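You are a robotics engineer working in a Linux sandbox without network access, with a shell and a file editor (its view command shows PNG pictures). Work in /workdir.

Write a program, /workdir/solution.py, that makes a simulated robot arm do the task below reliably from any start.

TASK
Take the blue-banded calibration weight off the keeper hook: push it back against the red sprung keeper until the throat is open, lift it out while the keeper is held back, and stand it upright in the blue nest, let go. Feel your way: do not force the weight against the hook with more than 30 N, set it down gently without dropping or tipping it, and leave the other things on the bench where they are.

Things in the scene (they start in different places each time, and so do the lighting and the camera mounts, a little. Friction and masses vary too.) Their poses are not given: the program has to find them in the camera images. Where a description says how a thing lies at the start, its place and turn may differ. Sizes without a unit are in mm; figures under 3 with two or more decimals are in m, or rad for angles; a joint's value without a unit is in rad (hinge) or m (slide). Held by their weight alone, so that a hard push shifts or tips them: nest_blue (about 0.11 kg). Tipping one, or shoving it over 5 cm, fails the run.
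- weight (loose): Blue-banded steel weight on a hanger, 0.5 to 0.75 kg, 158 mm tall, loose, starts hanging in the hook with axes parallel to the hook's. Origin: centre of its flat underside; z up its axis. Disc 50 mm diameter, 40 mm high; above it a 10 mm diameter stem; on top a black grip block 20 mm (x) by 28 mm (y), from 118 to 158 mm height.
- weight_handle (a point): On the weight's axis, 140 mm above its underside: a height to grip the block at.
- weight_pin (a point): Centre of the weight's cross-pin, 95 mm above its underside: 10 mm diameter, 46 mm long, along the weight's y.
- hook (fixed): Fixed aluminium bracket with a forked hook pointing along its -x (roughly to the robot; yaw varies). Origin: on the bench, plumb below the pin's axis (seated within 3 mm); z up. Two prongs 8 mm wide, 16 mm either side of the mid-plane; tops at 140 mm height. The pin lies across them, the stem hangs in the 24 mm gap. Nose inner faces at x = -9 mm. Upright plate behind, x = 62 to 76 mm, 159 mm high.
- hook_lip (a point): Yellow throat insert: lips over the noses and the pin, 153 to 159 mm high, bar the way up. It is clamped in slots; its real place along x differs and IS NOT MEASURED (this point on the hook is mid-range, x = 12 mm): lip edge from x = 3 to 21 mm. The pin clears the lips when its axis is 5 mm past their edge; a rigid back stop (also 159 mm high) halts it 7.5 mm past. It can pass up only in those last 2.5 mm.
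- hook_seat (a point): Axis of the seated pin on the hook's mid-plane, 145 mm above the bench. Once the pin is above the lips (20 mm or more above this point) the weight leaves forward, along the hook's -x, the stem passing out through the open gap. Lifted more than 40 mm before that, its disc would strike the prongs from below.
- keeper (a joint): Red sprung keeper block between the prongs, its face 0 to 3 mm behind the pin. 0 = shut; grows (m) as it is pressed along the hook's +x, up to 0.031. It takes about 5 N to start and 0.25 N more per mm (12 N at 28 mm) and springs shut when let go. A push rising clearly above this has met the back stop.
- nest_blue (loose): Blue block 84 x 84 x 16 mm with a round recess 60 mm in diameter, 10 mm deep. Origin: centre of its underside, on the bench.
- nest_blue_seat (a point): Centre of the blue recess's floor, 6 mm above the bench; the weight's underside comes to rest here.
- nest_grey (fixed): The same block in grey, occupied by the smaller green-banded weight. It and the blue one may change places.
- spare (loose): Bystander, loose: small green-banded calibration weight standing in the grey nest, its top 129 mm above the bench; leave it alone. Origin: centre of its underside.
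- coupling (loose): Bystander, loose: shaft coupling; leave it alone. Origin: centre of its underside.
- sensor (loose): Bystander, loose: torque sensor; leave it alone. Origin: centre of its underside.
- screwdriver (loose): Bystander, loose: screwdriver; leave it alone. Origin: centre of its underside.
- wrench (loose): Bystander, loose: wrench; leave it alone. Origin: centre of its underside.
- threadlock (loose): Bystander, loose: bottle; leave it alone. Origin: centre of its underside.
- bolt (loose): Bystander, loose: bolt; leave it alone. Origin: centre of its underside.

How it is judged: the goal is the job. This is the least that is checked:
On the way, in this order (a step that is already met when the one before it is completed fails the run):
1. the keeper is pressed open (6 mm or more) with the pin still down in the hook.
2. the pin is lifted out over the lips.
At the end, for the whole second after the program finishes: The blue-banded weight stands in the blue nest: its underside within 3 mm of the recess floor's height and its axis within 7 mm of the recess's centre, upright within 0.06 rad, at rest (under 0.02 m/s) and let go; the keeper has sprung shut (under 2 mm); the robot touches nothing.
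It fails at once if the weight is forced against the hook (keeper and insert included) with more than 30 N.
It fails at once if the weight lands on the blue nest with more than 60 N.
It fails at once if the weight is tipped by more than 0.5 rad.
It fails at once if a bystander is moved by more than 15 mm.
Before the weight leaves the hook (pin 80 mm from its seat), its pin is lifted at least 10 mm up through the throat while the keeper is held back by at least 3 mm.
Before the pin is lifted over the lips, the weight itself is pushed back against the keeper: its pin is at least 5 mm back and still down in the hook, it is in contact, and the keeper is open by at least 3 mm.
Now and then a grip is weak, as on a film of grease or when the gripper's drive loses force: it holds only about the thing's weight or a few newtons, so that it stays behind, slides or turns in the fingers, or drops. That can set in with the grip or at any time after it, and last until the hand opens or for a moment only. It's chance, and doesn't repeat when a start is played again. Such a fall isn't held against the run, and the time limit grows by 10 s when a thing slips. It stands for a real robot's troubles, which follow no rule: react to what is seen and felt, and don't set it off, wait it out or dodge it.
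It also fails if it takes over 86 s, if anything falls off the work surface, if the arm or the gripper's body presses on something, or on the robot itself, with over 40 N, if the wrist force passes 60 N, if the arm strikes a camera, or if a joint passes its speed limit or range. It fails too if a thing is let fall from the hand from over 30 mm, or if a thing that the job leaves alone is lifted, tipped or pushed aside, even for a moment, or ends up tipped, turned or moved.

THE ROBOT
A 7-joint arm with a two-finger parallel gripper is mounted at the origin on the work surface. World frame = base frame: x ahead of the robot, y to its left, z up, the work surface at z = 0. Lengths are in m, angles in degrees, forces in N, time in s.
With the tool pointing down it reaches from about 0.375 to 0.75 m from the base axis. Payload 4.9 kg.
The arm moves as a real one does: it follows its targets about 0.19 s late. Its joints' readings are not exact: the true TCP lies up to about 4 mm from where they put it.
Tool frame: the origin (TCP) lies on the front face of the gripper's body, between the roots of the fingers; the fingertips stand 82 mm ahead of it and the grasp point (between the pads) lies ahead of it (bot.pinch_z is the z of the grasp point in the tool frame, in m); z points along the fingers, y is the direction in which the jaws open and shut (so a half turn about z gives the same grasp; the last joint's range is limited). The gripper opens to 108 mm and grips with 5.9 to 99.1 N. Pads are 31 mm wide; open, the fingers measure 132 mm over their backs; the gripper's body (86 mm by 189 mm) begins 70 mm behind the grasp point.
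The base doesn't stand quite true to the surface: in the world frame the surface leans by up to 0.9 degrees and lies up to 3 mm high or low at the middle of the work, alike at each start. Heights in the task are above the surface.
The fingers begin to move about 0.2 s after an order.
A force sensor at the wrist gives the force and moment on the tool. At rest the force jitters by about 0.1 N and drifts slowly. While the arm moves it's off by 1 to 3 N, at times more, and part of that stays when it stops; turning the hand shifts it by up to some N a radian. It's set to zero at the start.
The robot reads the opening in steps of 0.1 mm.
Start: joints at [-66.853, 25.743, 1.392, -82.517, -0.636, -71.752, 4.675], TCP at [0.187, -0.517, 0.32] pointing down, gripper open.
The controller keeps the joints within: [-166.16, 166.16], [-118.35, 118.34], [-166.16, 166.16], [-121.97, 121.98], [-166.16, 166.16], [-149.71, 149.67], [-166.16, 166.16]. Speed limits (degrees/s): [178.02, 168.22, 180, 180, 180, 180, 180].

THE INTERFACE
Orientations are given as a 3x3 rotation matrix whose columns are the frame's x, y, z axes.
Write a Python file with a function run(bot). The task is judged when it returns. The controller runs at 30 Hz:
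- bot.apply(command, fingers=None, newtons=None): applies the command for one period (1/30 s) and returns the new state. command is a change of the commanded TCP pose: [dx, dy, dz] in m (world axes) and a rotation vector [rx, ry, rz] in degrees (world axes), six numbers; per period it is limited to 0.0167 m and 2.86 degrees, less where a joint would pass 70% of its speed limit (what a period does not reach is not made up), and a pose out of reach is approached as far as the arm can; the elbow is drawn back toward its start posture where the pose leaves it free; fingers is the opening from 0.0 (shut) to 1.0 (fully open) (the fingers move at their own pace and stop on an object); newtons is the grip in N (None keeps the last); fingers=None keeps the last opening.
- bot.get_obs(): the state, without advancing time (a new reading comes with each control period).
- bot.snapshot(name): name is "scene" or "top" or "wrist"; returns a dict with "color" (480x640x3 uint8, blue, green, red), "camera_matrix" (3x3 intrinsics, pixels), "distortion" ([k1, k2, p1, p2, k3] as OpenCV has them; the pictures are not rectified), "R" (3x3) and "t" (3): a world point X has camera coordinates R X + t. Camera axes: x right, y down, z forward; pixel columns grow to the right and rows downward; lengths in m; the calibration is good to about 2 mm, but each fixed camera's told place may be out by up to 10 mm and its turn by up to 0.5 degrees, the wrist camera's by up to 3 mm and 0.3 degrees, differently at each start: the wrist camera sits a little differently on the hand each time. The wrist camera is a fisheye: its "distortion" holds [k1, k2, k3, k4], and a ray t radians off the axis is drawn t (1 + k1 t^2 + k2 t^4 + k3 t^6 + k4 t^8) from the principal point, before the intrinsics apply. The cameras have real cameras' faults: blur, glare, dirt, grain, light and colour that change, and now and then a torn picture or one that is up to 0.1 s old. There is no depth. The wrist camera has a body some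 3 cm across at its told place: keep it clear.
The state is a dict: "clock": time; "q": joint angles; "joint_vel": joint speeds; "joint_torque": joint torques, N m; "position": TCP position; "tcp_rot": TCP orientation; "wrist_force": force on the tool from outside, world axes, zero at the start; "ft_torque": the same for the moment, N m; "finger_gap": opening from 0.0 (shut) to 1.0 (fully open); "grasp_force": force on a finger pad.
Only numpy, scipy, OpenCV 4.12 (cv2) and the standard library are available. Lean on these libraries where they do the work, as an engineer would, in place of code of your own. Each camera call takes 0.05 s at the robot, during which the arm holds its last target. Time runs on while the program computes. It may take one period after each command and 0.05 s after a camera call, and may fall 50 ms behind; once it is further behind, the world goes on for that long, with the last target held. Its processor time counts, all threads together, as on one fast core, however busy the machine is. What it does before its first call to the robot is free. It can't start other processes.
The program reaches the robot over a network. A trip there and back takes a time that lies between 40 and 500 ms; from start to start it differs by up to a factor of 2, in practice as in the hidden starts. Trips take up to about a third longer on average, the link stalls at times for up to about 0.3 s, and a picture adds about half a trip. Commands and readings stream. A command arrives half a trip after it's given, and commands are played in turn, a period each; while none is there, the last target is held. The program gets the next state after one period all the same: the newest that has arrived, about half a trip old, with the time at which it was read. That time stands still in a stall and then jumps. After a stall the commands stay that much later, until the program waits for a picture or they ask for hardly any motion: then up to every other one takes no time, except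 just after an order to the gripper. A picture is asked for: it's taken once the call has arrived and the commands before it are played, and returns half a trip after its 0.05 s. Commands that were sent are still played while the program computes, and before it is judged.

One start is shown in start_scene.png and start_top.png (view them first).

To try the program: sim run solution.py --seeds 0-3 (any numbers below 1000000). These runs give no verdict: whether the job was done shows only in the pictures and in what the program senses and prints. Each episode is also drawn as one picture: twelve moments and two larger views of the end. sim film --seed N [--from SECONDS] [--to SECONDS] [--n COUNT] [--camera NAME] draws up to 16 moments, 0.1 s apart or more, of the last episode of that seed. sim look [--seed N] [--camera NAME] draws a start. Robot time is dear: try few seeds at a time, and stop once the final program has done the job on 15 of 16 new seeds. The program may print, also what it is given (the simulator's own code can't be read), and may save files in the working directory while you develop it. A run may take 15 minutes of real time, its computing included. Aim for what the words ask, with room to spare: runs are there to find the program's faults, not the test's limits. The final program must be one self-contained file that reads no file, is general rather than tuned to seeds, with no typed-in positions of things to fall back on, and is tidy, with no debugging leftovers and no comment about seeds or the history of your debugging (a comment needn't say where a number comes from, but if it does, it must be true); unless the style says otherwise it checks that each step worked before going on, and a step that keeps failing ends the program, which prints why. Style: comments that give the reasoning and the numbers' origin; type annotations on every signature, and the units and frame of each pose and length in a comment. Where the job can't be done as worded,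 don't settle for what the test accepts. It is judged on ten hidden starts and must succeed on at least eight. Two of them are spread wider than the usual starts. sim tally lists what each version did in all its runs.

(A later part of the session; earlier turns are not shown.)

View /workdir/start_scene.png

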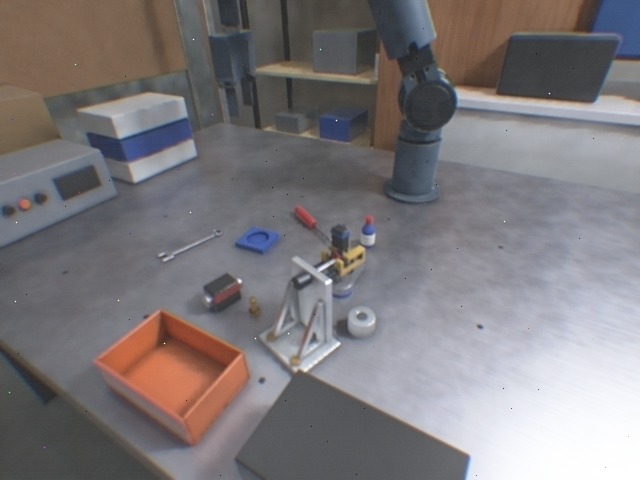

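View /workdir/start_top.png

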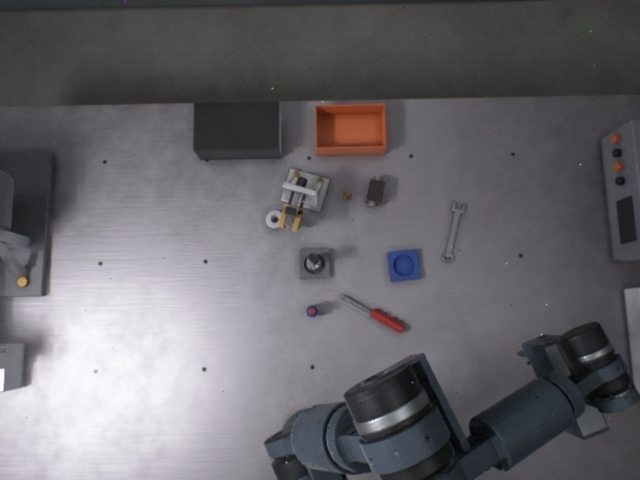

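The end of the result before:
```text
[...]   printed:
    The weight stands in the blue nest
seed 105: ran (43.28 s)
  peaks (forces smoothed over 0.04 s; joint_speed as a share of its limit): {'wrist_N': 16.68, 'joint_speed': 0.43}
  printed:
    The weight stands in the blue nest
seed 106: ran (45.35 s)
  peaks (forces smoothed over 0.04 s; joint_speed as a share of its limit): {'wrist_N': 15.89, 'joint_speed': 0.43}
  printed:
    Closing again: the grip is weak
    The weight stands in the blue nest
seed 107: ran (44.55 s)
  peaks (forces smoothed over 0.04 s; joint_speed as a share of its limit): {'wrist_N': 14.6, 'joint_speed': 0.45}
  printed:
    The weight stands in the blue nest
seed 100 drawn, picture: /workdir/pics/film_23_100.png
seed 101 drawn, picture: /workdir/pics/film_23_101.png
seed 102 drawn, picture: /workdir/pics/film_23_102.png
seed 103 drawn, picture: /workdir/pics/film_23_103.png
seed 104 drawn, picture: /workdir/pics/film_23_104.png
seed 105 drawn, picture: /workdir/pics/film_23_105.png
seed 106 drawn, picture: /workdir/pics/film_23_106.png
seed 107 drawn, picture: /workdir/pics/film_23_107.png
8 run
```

```bash
cd /workdir; sim run solution.py --seeds 108-115 | grep -v drawn; python3 - <<'E'
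import cv2,numpy as np,glob
T=[]
for s in range(100,116):
    i=cv2.imread(glob.glob(f'pics/film_*_{s}.png')[0]);w=i[675:1125,0:600][0:300,150:450];t=i[450:675,900:1200];f=i[0:225,0:300]
    x=np.vstack([w,f[60:],t[60:]]);cv2.putText(x,str(s),(200,20),0,.7,(0,255,255),2);T.append(x)
cv2.imwrite('m.png',np.vstack([np.hstack(T[:4]),np.hstack(T[4:8])]));cv2.imwrite('m2.png',np.vstack([np.hstack(T[8:12]),np.hstack(T[12:])]))
E
```

View /workdir/m.png

View /workdir/m2.png

```text
seed 108: ran (43.73 s)
  peaks (forces smoothed over 0.04 s; joint_speed as a share of its limit): {'wrist_N': 16.68, 'joint_speed': 0.43}
  printed:
    The weight stands in the blue nest
seed 109: ran (44.89 s)
  peaks (forces smoothed over 0.04 s; joint_speed as a share of its limit): {'wrist_N': 16.24, 'joint_speed': 0.44}
  printed:
    The weight stands in the blue nest
seed 110: ran (46.78 s, 0.07 s of it while the program computed)
  peaks (forces smoothed over 0.04 s; joint_speed as a share of its limit): {'wrist_N': 16.06, 'joint_speed': 0.43}
  printed:
    The weight stands in the blue nest
seed 111: ran (44.47 s)
  peaks (forces smoothed over 0.04 s; joint_speed as a share of its limit): {'wrist_N': 14.92, 'joint_speed': 0.42}
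  printed:
    The weight stands in the blue nest
seed 112: ran (50.93 s)
  peaks (forces smoothed over 0.04 s; joint_speed as a share of its limit): {'wrist_N': 16.14, 'joint_speed': 0.42}
  printed:
    Trying again: the grip block is not seen in the hook
    The weight stands in the blue nest
seed 113: ran (42.8 s)
  peaks (forces smoothed over 0.04 s; joint_speed as a share of its limit): {'wrist_N': 14.51, 'joint_speed': 0.41}
  printed:
    The weight stands in the blue nest
seed 114: ran (43.84 s)
  peaks (forces smoothed over 0.04 s; joint_speed as a share of its limit): {'wrist_N': 18.32, 'joint_speed': 0.44}
  printed:
    The weight stands in the blue nest
seed 115: ran (41.76 s)
  peaks (forces smoothed over 0.04 s; joint_speed as a share of its limit): {'wrist_N': 14.94, 'joint_speed': 0.45}
  printed:
    The weight stands in the blue nest
8 run
```

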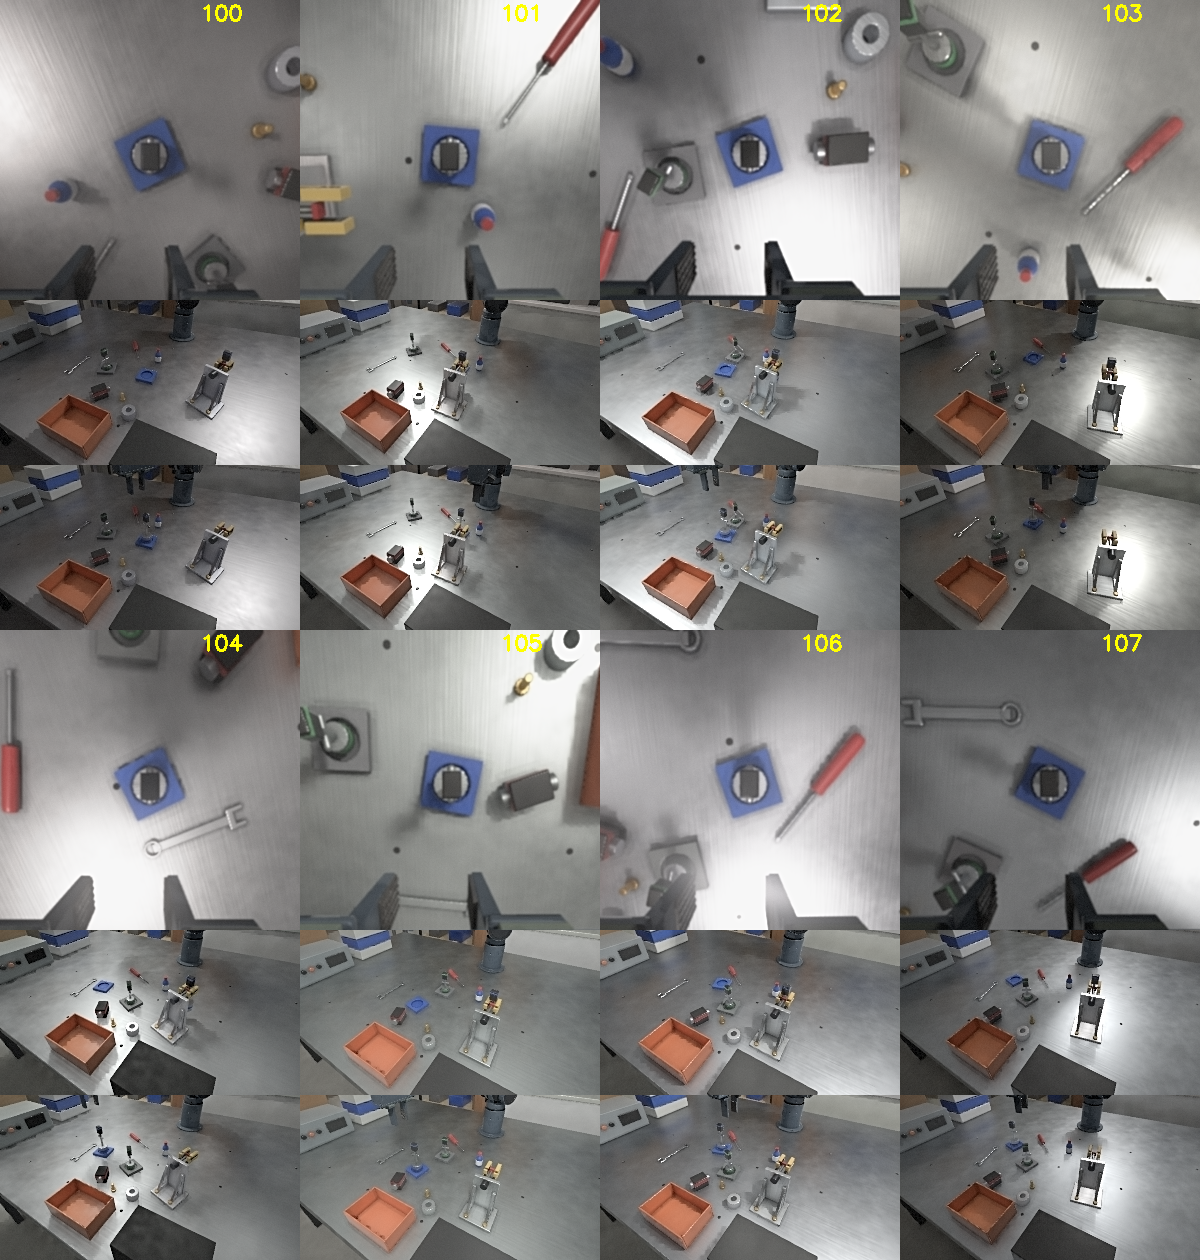

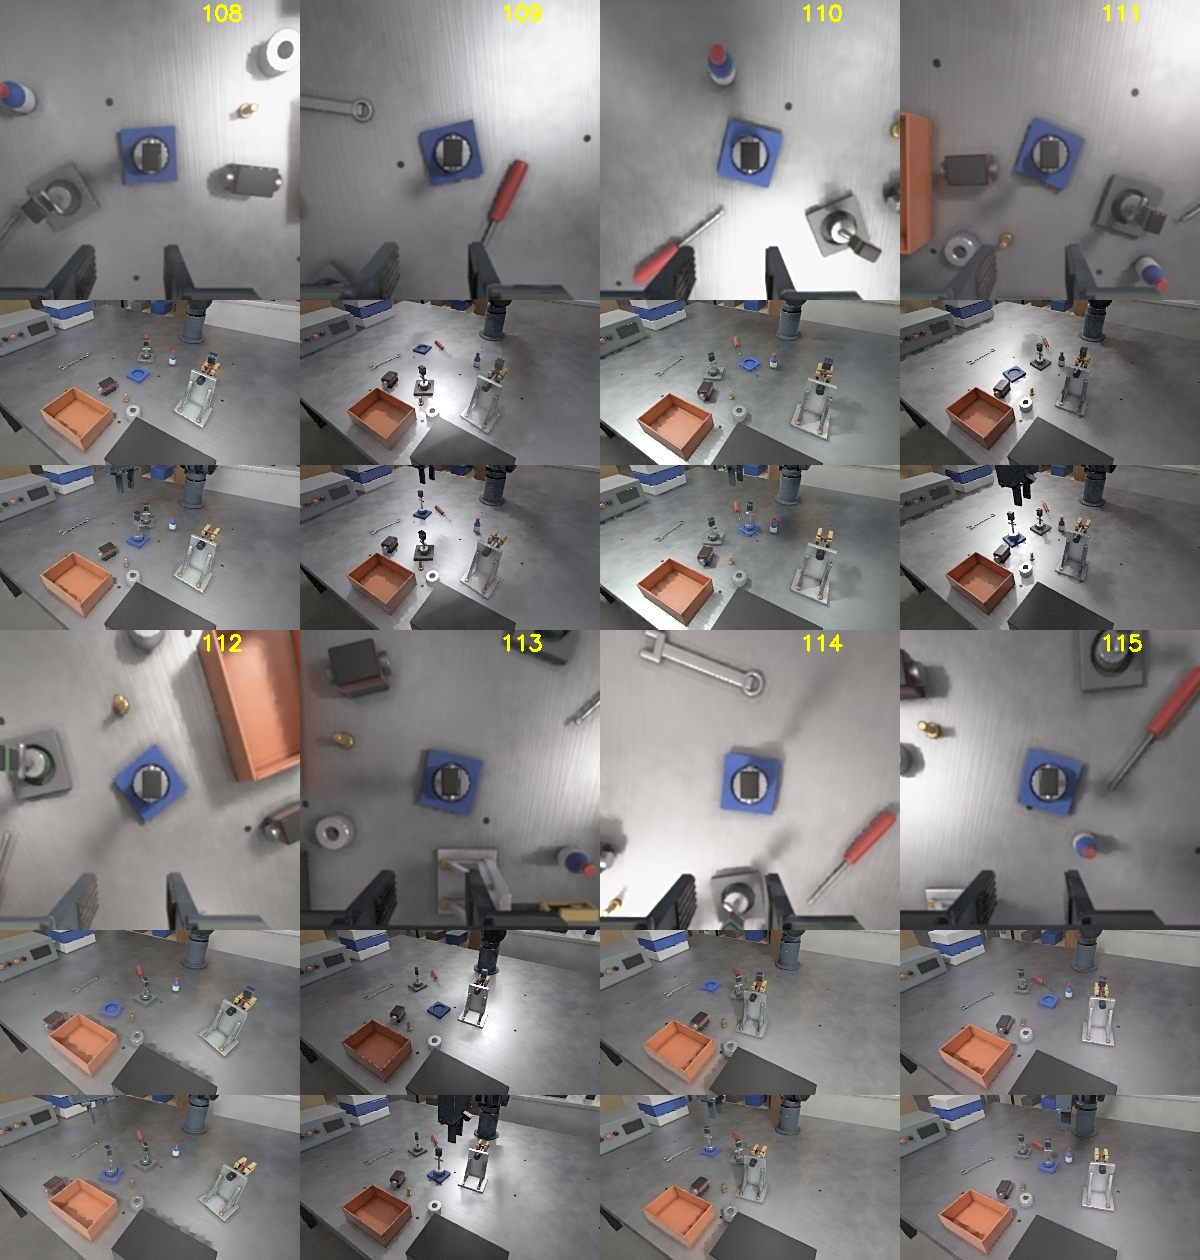

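```bash
cd /workdir; sed -n '1,70p;/^# ---.* job/,$p' solution.py; awk 'length>120' solution.py | wc -l; sim tally
```

```text
"""Take the calibration weight off the keeper hook and stand it in the blue nest.

The top camera finds the hook and the nest roughly; the wrist camera, held plumb above them,
measures them. The jaws close along the hook's x, so that the pads, not friction, carry the
keeper's push. The back stop and the nest's floor are found by feel, and the blue band on the
grip block, which the wrist camera sees between the fingers, shows whether the weight has slid.

Units: m, degrees, N, s. Frames: world (the robot's base); tool (at the TCP, z along the fingers);
insert (the hook's axes, origin on the mid-plane at the edge of the lips).
"""
from __future__ import annotations

from dataclasses import dataclass, replace
from typing import Any, Callable

import cv2
import numpy as np
from scipy.optimize import least_squares
from scipy.spatial.transform import Rotation

Array = np.ndarray
Quad = tuple[float, float, float, float]

RATE = 30                           # control periods per second
UP = np.array([0.0, 0.0, 1.0])      # world

# From the task's description, m.
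HOOK_TOP = 0.159                    # the insert's top above the bench
NEST_TOP = 0.016                    # the nest's top above the bench
RECESS_DEPTH = 0.010
WEIGHT_HEIGHT = 0.158
HANG_HEIGHT = 0.050                 # underside of the hanging weight: seat 145 mm less pin 95 mm
STOP_PAST_LIP = 0.0075              # the pin's axis at the back stop, insert x
DISC_RADIUS = 0.025
FULL_OPENING = 0.108                # of the fingers
BLOCK_X, BLOCK_Y = 0.020, 0.028     # the grip block's sides

LIP_LENGTH = 0.042                  # m, measured in wrist pictures

# Choices, m unless stated.
DEEP_GRIP = 0.135                   # grasp point above the underside: the fingertips end 5 mm above
                                    # the block's lower edge and 14 mm above the lips
HIGH_GRIP = 0.146                   # on the bench: the fingertips stay 5 mm above the spare's top
GRIP_FORCE = 90.0                   # N
OPEN = 0.5                          # 54 mm: 17 mm of room on each side of the block
LOOK_Z = 0.32                       # TCP, world: the fingertips pass 30 mm over the hanging weight
CARRY_Z = 0.175                     # the weight's underside, world: clears the hook, the tallest thing
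LIFT = 0.032                        # the pin is over the lips from 20 mm; the disc strikes at 40 mm
MAX_SLIDE = 0.010                   # a weight that has slid further in the fingers is gripped anew
REACH = (0.39, 0.73)                # radii, a little inside the arm's reach with the tool down
TRIES = 3

# The arm yields about 4 N/mm sideways and up to 11 N/mm vertically, and it takes about 0.5 s from
# a touch until a stop acts (all measured). At these speeds that time adds 7 N and 14 N.
SIDE_STIFFNESS = 4000.0             # N/m
SIDE_SPEED, VERTICAL_SPEED = 0.0035, 0.0025  # m/s


class Failure(Exception):
    """The job cannot go on."""


class Setback(Exception):
    """A step went wrong in a way that a fresh try may mend."""


def turn(yaw: float) -> Array:
    """2x2 rotation by yaw (degrees) about the world's z."""
    c, s = np.cos(np.radians(yaw)), np.sin(np.radians(yaw))
    return np.array([[c, -s], [s, c]])
# ------------------------------------------------------------------------------------------- job

@dataclass
class Hold:
    """How the weight sits in the hand; lengths in m."""
    width: float            # the block between the pads
    height: float           # the TCP above the weight's underside at the grip
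    taken_at: Array         # the TCP at the grip, world
    band: float | None      # the blue band at the grip, tool z; None if it could not be seen
    slide: float = 0.0      # how far the weight has slid down since

    @property
    def side(self) -> float:
        """The block's face toward the wrist camera, m, tool x."""
        return (BLOCK_X + BLOCK_Y - self.width) / 2


class Job:
    """The steps of the task."""

    def __init__(self, bot: Any) -> None:
        self.pinch_z = bot.pinch_z  # m, tool
        self.arm = Arm(bot)
        self.eyes = Eyes(bot, self.arm)

    # The grip

    def grip(self, block: Fix, yaw: float, width: float, grip_height: float) -> Hold:
        """Close on the block's width (m) with the tool at yaw, grip_height (m) above the underside."""
        arm = self.arm
        height = grip_height + self.pinch_z
        goal = np.r_[block.xy, block.z - WEIGHT_HEIGHT + height]
        arm.step(arm.target, fingers=OPEN)
        arm.swing(np.r_[block.xy, block.z + 0.100], yaw, 0.25)  # the fingertips 18 mm above the block
        arm.tare()
        if arm.line(goal, 0.08, lambda: arm.force()[2] > 8):
            arm.line(arm.target + 0.03 * UP, 0.1)
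            raise Setback("the fingers met something on the way down")
        arm.arrive()
        arm.tare()
        hold = Hold(width, height, np.array(arm.position), None)
        for _ in range(TRIES):
            arm.fingers(0.0)
            hold.band = self.eyes.band(hold.side, None)
            arm.wait(0.1)
            on_block = abs(arm.gap - width) < 0.002
            if on_block and not self.weak(hold):
                return hold
            arm.fingers(OPEN)
            if not on_block:
                raise Setback("the fingers have not closed on the grip block")
            print("Closing again: the grip is weak")
        raise Setback("the grip stays weak")

    def lost(self, hold: Hold) -> bool:
        """Whether the fingers have shut further than the block allows."""
        return self.arm.gap < hold.width - 0.004

    def weak(self, hold: Hold) -> bool:
        """Whether the pads press clearly less than was ordered, or have been prised apart."""
        pressing = max(s["grasp_force"] for s in self.arm.states[-3:])
        return pressing < 0.8 * GRIP_FORCE or self.arm.gap > hold.width + 0.002

    def update_slide(self, hold: Hold) -> None:
        """Look how far the weight has slid in the fingers."""
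        if hold.band is not None and not self.lost(hold):
            hold.slide = self.eyes.band(hold.side, hold.band + hold.slide) - hold.band

    def check_grip(self, hold: Hold) -> None:
        """A small slide is made up for by lifting further; anything worse needs a new grip."""
        self.update_slide(hold)
        if self.lost(hold) or self.weak(hold) or abs(hold.slide) > MAX_SLIDE:
            raise Setback("the grip does not hold")

    # At the hook. inward is the hook's x (world).

    def push_to_stop(self, hold: Hold, inward: Array, travel: float) -> None:
        """Press the keeper open until the pin meets the back stop, seen travel (m) behind it."""
        arm = self.arm

        def depth() -> float:
            return float((arm.position - hold.taken_at) @ inward)

        def excess() -> float:
            """The push (N) beyond the keeper's 5 N and 0.25 N/mm."""
            return float(-arm.force() @ inward - 5 - 250 * depth())

        # The pin has 3 mm of play under the lips: run it along the middle of that.
        arm.line(arm.target + 0.0015 * UP, 0.01)
        # The arm yields 2 to 4 mm to the keeper, so this ends 3 mm or more short of the stop.
        if arm.line(arm.target + (travel - 0.001) * inward, 0.018, lambda: self.weak(hold) or excess() > 7):
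            raise Setback("the grip is weak" if self.weak(hold) else "the weight jams on its way back")
        arm.wait(0.2)
        free = np.clip(excess(), -1.5, 3)  # this keeper's departure from the nominal, with friction

        def at_stop() -> bool:
            """A rise of 3 N where the stop was seen, or of 8 N anywhere."""
            return excess() > (free + 3 if depth() > travel - 0.001 else 8)

        if not arm.creep(0.013 * inward, SIDE_SPEED, lambda: self.weak(hold) or at_stop()):
            raise Setback("no back stop was felt")
        if self.weak(hold):
            raise Setback("the grip is weak")
        arm.settle()
        if not -0.003 < depth() - travel < 0.007:  # the hand runs about 2 mm ahead of the loaded pin
            raise Setback("the push did not end where the back stop was seen")
        # Take the excess off the stop and leave 0.5 mm of room, well inside the 2.5 mm window.
        ease = max(excess() - free, 0) / SIDE_STIFFNESS + 0.0005
        arm.line(arm.target - ease * inward, 0.01)

    def pin_lift(self, hold: Hold) -> float:
        """The pin's commanded height above its seat, m."""
        return float(self.arm.target[2] - hold.taken_at[2] - max(hold.slide, 0))

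    def lift_through_throat(self, hold: Hold, inward: Array) -> None:
        """Raise the pin over the lips, in stages, so that a weight that stays behind is noticed."""
        arm = self.arm

        def blocked() -> bool:
            """More drag than the heaviest weight (7.4 N) and friction on the keeper explain."""
            return -arm.force()[2] > 8 + 0.6 * abs(arm.force() @ inward)

        def risen() -> float:
            """The pin's measured height above its seat, m."""
            return float(arm.position[2] - hold.taken_at[2] - max(hold.slide, 0))

        def halt() -> bool:
            return blocked() or self.weak(hold)

        arm.line(arm.target + 0.002 * UP, 0.01)  # takes up the arm's give
        for _ in range(8):
            left = LIFT - self.pin_lift(hold)
            if risen() < 0.004:  # a pin still under the lips meets them after 3 mm
                arm.creep(0.010 * UP, VERTICAL_SPEED, lambda: halt() or risen() > 0.0045)
            elif left < 0.003:
                return
            elif not arm.line(arm.target + min(left, 0.014) * UP, 0.025, halt):
                arm.wait(0.3)
            if blocked():
                break
            self.check_grip(hold)
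        raise Setback("the pin does not pass the lips")

    def move_over_lips(self, hold: Hold, inward: Array) -> None:
        """Start forward gently: a pin that has sunk back into the throat would catch on the lips."""
        arm, above_throat = self.arm, self.arm.target

        def caught() -> bool:
            return arm.force() @ inward > 4

        if arm.creep(-0.013 * inward, 0.011, lambda: caught() or self.weak(hold) or self.lost(hold)):
            arm.line(above_throat, 0.02)
            raise Setback("the weight has slipped in the throat")

    def leave_hook(self, hold: Hold, inward: Array, to_lip: float) -> None:
        """Out through the gap, just until the disc has 7 mm of room to rise past the lips.

        to_lip: from the weight's place at the grip to the lips' edge, m along inward.
        """
        arm = self.arm
        out = hold.taken_at + (to_lip - LIP_LENGTH - DISC_RADIUS - 0.007) * inward
        arm.line(np.r_[out[:2], arm.target[2]], 0.1, lambda: arm.force() @ inward > 12)
        arm.settle()
        if (arm.position - out) @ inward > 0.004:
            raise Failure("the weight does not come clear of the hook")

    def put_back(self, hold: Hold) -> None:
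        """Lower the pin onto the prongs, let the keeper shut behind it and let go."""
        arm = self.arm
        arm.settle()
        self.update_slide(hold)
        if not self.lost(hold):
            drop = self.pin_lift(hold) - 0.0015
            if drop > 0.001:
                arm.creep(-drop * UP, 2 * VERTICAL_SPEED, lambda: arm.force()[2] > 5)
            arm.line(np.r_[hold.taken_at[:2], arm.target[2]], 0.025, lambda: np.linalg.norm(arm.force()) > 22)
            arm.wait(0.2)
        arm.fingers(OPEN)

    def unhook(self, guesses: list[Fix], side: float) -> tuple[Hold, Fix]:
        """Take the weight out of the hook with the tool turned by side (degrees) from the hook."""
        for _ in range(TRIES + 1):
            hook = self.eyes.inspect(INSERT, guesses, lambda f: f.yaw + side)
            guesses, hold = [hook], None
            inward = np.r_[turn(hook.yaw)[:, 0], 0]
            try:
                block = self.eyes.hanging_block(hook)
                if block is None:
                    guesses = [replace(hook, xy=hook.xy - 0.02 * inward[:2])]  # look from elsewhere
                    raise Setback("the grip block is not seen in the hook")
                to_lip = float((hook.xy - block.xy) @ inward[:2])
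                hold = self.grip(block, hook.yaw + side, BLOCK_X, DEEP_GRIP)
                self.push_to_stop(hold, inward, to_lip + STOP_PAST_LIP)
                self.lift_through_throat(hold, inward)
                self.move_over_lips(hold, inward)
            except Setback as why:
                print(f"Trying again: {why}")
                if hold is not None:
                    self.put_back(hold)
                continue
            self.leave_hook(hold, inward, to_lip)
            return hold, hook
        raise Failure("the weight does not come off the hook")

    # At the nest

    def carry(self, hold: Hold, nest: Fix) -> bool:
        """Bring the weight over everything else to 35 mm above the nest. False if it fell."""
        arm = self.arm
        z = CARRY_Z + hold.height + hold.slide

        def lost() -> bool:
            return self.lost(hold)

        # The hand keeps its turn unless that would bring the last joint near its limit.
        yaw = np.clip(arm.yaw, azimuth(nest.xy) - 135, azimuth(nest.xy) + 135)
        if (arm.line(np.r_[arm.target[:2], z], 0.25, lost)
                or arm.swing(np.r_[within_reach(nest.xy), z], yaw, 0.3, lost)
                or arm.line(np.r_[nest.xy, nest.z + 0.035 + hold.height + hold.slide], 0.25, lost)):
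            return False
        arm.arrive()
        return not lost()

    def touch_down(self, hold: Hold, start: Array, floor: float) -> float:
        """Lower the weight from start until it rests; returns how far above floor that was.

        start and floor are the TCP's place and expected final height, m, world.
        """
        arm = self.arm
        arm.line(start, 0.08)
        arm.settle()
        load = arm.force(6)[2]

        def landed() -> bool:
            return arm.force()[2] > load + 2.5 or self.lost(hold)

        # Down to 4 mm over the floor no touch is expected, so that part goes twice as fast.
        if not (arm.creep((floor + 0.004 - start[2]) * UP, 2 * VERTICAL_SPEED, landed)
                or arm.creep(-0.014 * UP, VERTICAL_SPEED, landed)):
            # No touch 10 mm below the floor: fine only if the weight has already slid down onto it.
            if arm.force(6)[2] < -3.5:
                raise Failure("the nest's floor was not felt")
        return float(arm.position[2] - floor)

    def set_down(self, hold: Hold, nest: Fix) -> None:
        """Stand the weight in the recess and let go."""
        self.update_slide(hold)
        floor = nest.z - RECESS_DEPTH + hold.height + hold.slide
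        # The jaws centre the weight along the tool's y, but it can turn in them and so be off
        # along the tool's x. If it lands on the rim, feel to either side for the recess.
        heights: dict[float, float] = {}
        start = floor + RECESS_DEPTH + 0.006
        for offset in (0.0, 0.006, -0.006, None):
            shift = min(heights, key=heights.get) if offset is None else offset
            heights[shift] = self.touch_down(hold, np.r_[nest.xy + shift * self.arm.rot[:2, 0], start], floor)
            if heights[shift] < 0.6 * RECESS_DEPTH or offset is None or self.lost(hold):
                break
            # The next try starts 3 mm over a rim that would be there had this been the floor.
            start = max(start, floor + heights[shift] + RECESS_DEPTH + 0.003)
            self.arm.line(np.r_[self.arm.target[:2], start], 0.05)
        self.arm.fingers(OPEN)

    def seated(self, nest: Fix) -> bool:
        """Look whether the block's top is over the recess, whose play is 5 mm."""
        shape = replace(BLOCK, z=nest.z - RECESS_DEPTH + WEIGHT_HEIGHT)
        block = self.eyes.block_near(nest.xy, 0.012, shape)
        return block is not None and np.linalg.norm(block.xy - nest.xy) < 0.006

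    def pick_up(self, near: Array, hook: Fix) -> Hold:
        """Grip the weight again where it stands, somewhere about near (m, world)."""
        for _ in range(TRIES):
            block = self.eyes.standing_block(near, hook)
            if block is None:
                raise Failure("the weight is not standing where it left the hand")
            # Either pair of the block's faces will do. The open fingers (39 mm to each side) keep
            # clear of the hook best when they open across the direction to it.
            near, to_hook = block.xy, azimuth(hook.xy - block.xy)
            quarter = int(abs(np.cos(np.radians(block.yaw - to_hook))) < 0.707)
            yaw = (block.yaw + 90 * quarter - azimuth(near) + 90) % 180 - 90 + azimuth(near)
            try:
                hold = self.grip(block, yaw, BLOCK_X if quarter else BLOCK_Y, HIGH_GRIP)
            except Setback as why:
                print(f"Trying again: {why}")
                continue
            self.arm.line(self.arm.target + 0.008 * UP, 0.03)
            self.arm.settle()
            self.update_slide(hold)
            if not self.weak(hold) and hold.slide < 0.003 and self.arm.force(6)[2] < -3.5:
                return hold
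            print("Trying again: the grip does not hold")
            self.arm.creep(-max(0.008 - hold.slide, 0) * UP, 2 * VERTICAL_SPEED, lambda: self.arm.force()[2] > 0)
            self.arm.fingers(OPEN)
        raise Failure("the weight cannot be picked up again")

    def do(self) -> None:
        """The nest is measured first, so that the weight spends little time in the air."""
        arm, eyes = self.arm, self.eyes
        hooks, nests = eyes.survey(INSERT), eyes.survey(NEST)
        # Of the two ways to close along the hook's x, take the one that turns the last joint less.
        ahead = (azimuth(hooks[0].xy) + azimuth(nests[0].xy)) / 2
        side = min((-90.0, 90.0), key=lambda s: abs(hooks[0].yaw + s - ahead))
        nest = eyes.find_nest(nests, hooks[0].yaw + side)
        hold, hook = self.unhook(hooks, side)
        for _ in range(TRIES):
            if self.carry(hold, nest):
                self.set_down(hold, nest)
                spot = nest.xy
            else:
                print("The weight has slipped out of the fingers")
                held = (s for s in reversed(arm.states) if FULL_OPENING * s["finger_gap"] > hold.width - 0.001)
                spot = next(held)["position"][:2]
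                arm.fingers(OPEN)
            # The nest is loose, so it is measured again along with the weight.
            if np.linalg.norm(spot - nest.xy) < 0.12:
                nest = replace(eyes.inspect(NEST, [nest], lambda _: arm.yaw), z=nest.z)
                if self.seated(nest):
                    print("The weight stands in the blue nest")
                    return
            hold = self.pick_up(spot, hook)
        raise Failure("the weight does not come to stand in the nest")


def run(bot: Any) -> None:
    """Do the job, or say why it had to stop."""
    try:
        Job(bot).do()
    except Failure as why:
        print(f"Stopped: {why}")
0
version 1, p0.py: 1 runs, on seeds 1; peak wrist force 0 N, highest fall 0 mm, largest shift of a thing to be left alone 0 mm
version 2, p1.py: 1 runs, on seeds 1; peak wrist force 2 N, highest fall 0 mm, largest shift of a thing to be left alone 0 mm
version 3, dev.py: 1 runs, on seeds 1; peak wrist force 31 N, highest fall 0 mm, largest shift of a thing to be left alone 0 mm
version 4, dev.py: 4 runs, on seeds 10-13; peak wrist force 19 N, highest fall 0 mm, largest shift of a thing to be left alone 0 mm
version 5, dev.py: 4 runs, on seeds 26,28,32,39; peak wrist force 18 N, highest fall 0 mm, largest shift of a thing to be left alone 0 mm
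version 6, dev.py: 1 runs, on seeds 27; peak wrist force 18 N, highest fall 137 mm, largest shift of a thing to be left alone 3 mm
version 7, dev.py: 1 runs, on seeds 24; peak wrist force 18 N, highest fall 0 mm, largest shift of a thing to be left alone 0 mm
version 8, dev.py: 1 runs, on seeds 30; peak wrist force 17 N, highest fall 54 mm, largest shift of a thing to be left alone 0 mm
version 9, dev.py: 1 runs, on seeds 29; peak wrist force 15 N, highest fall 0 mm, largest shift of a thing to be left alone 0 mm
version 10, solution.py as it stands: 16 runs, on seeds 100-115; peak wrist force 19 N, highest fall 0 mm, largest shift of a thing to be left alone 0 mm
```

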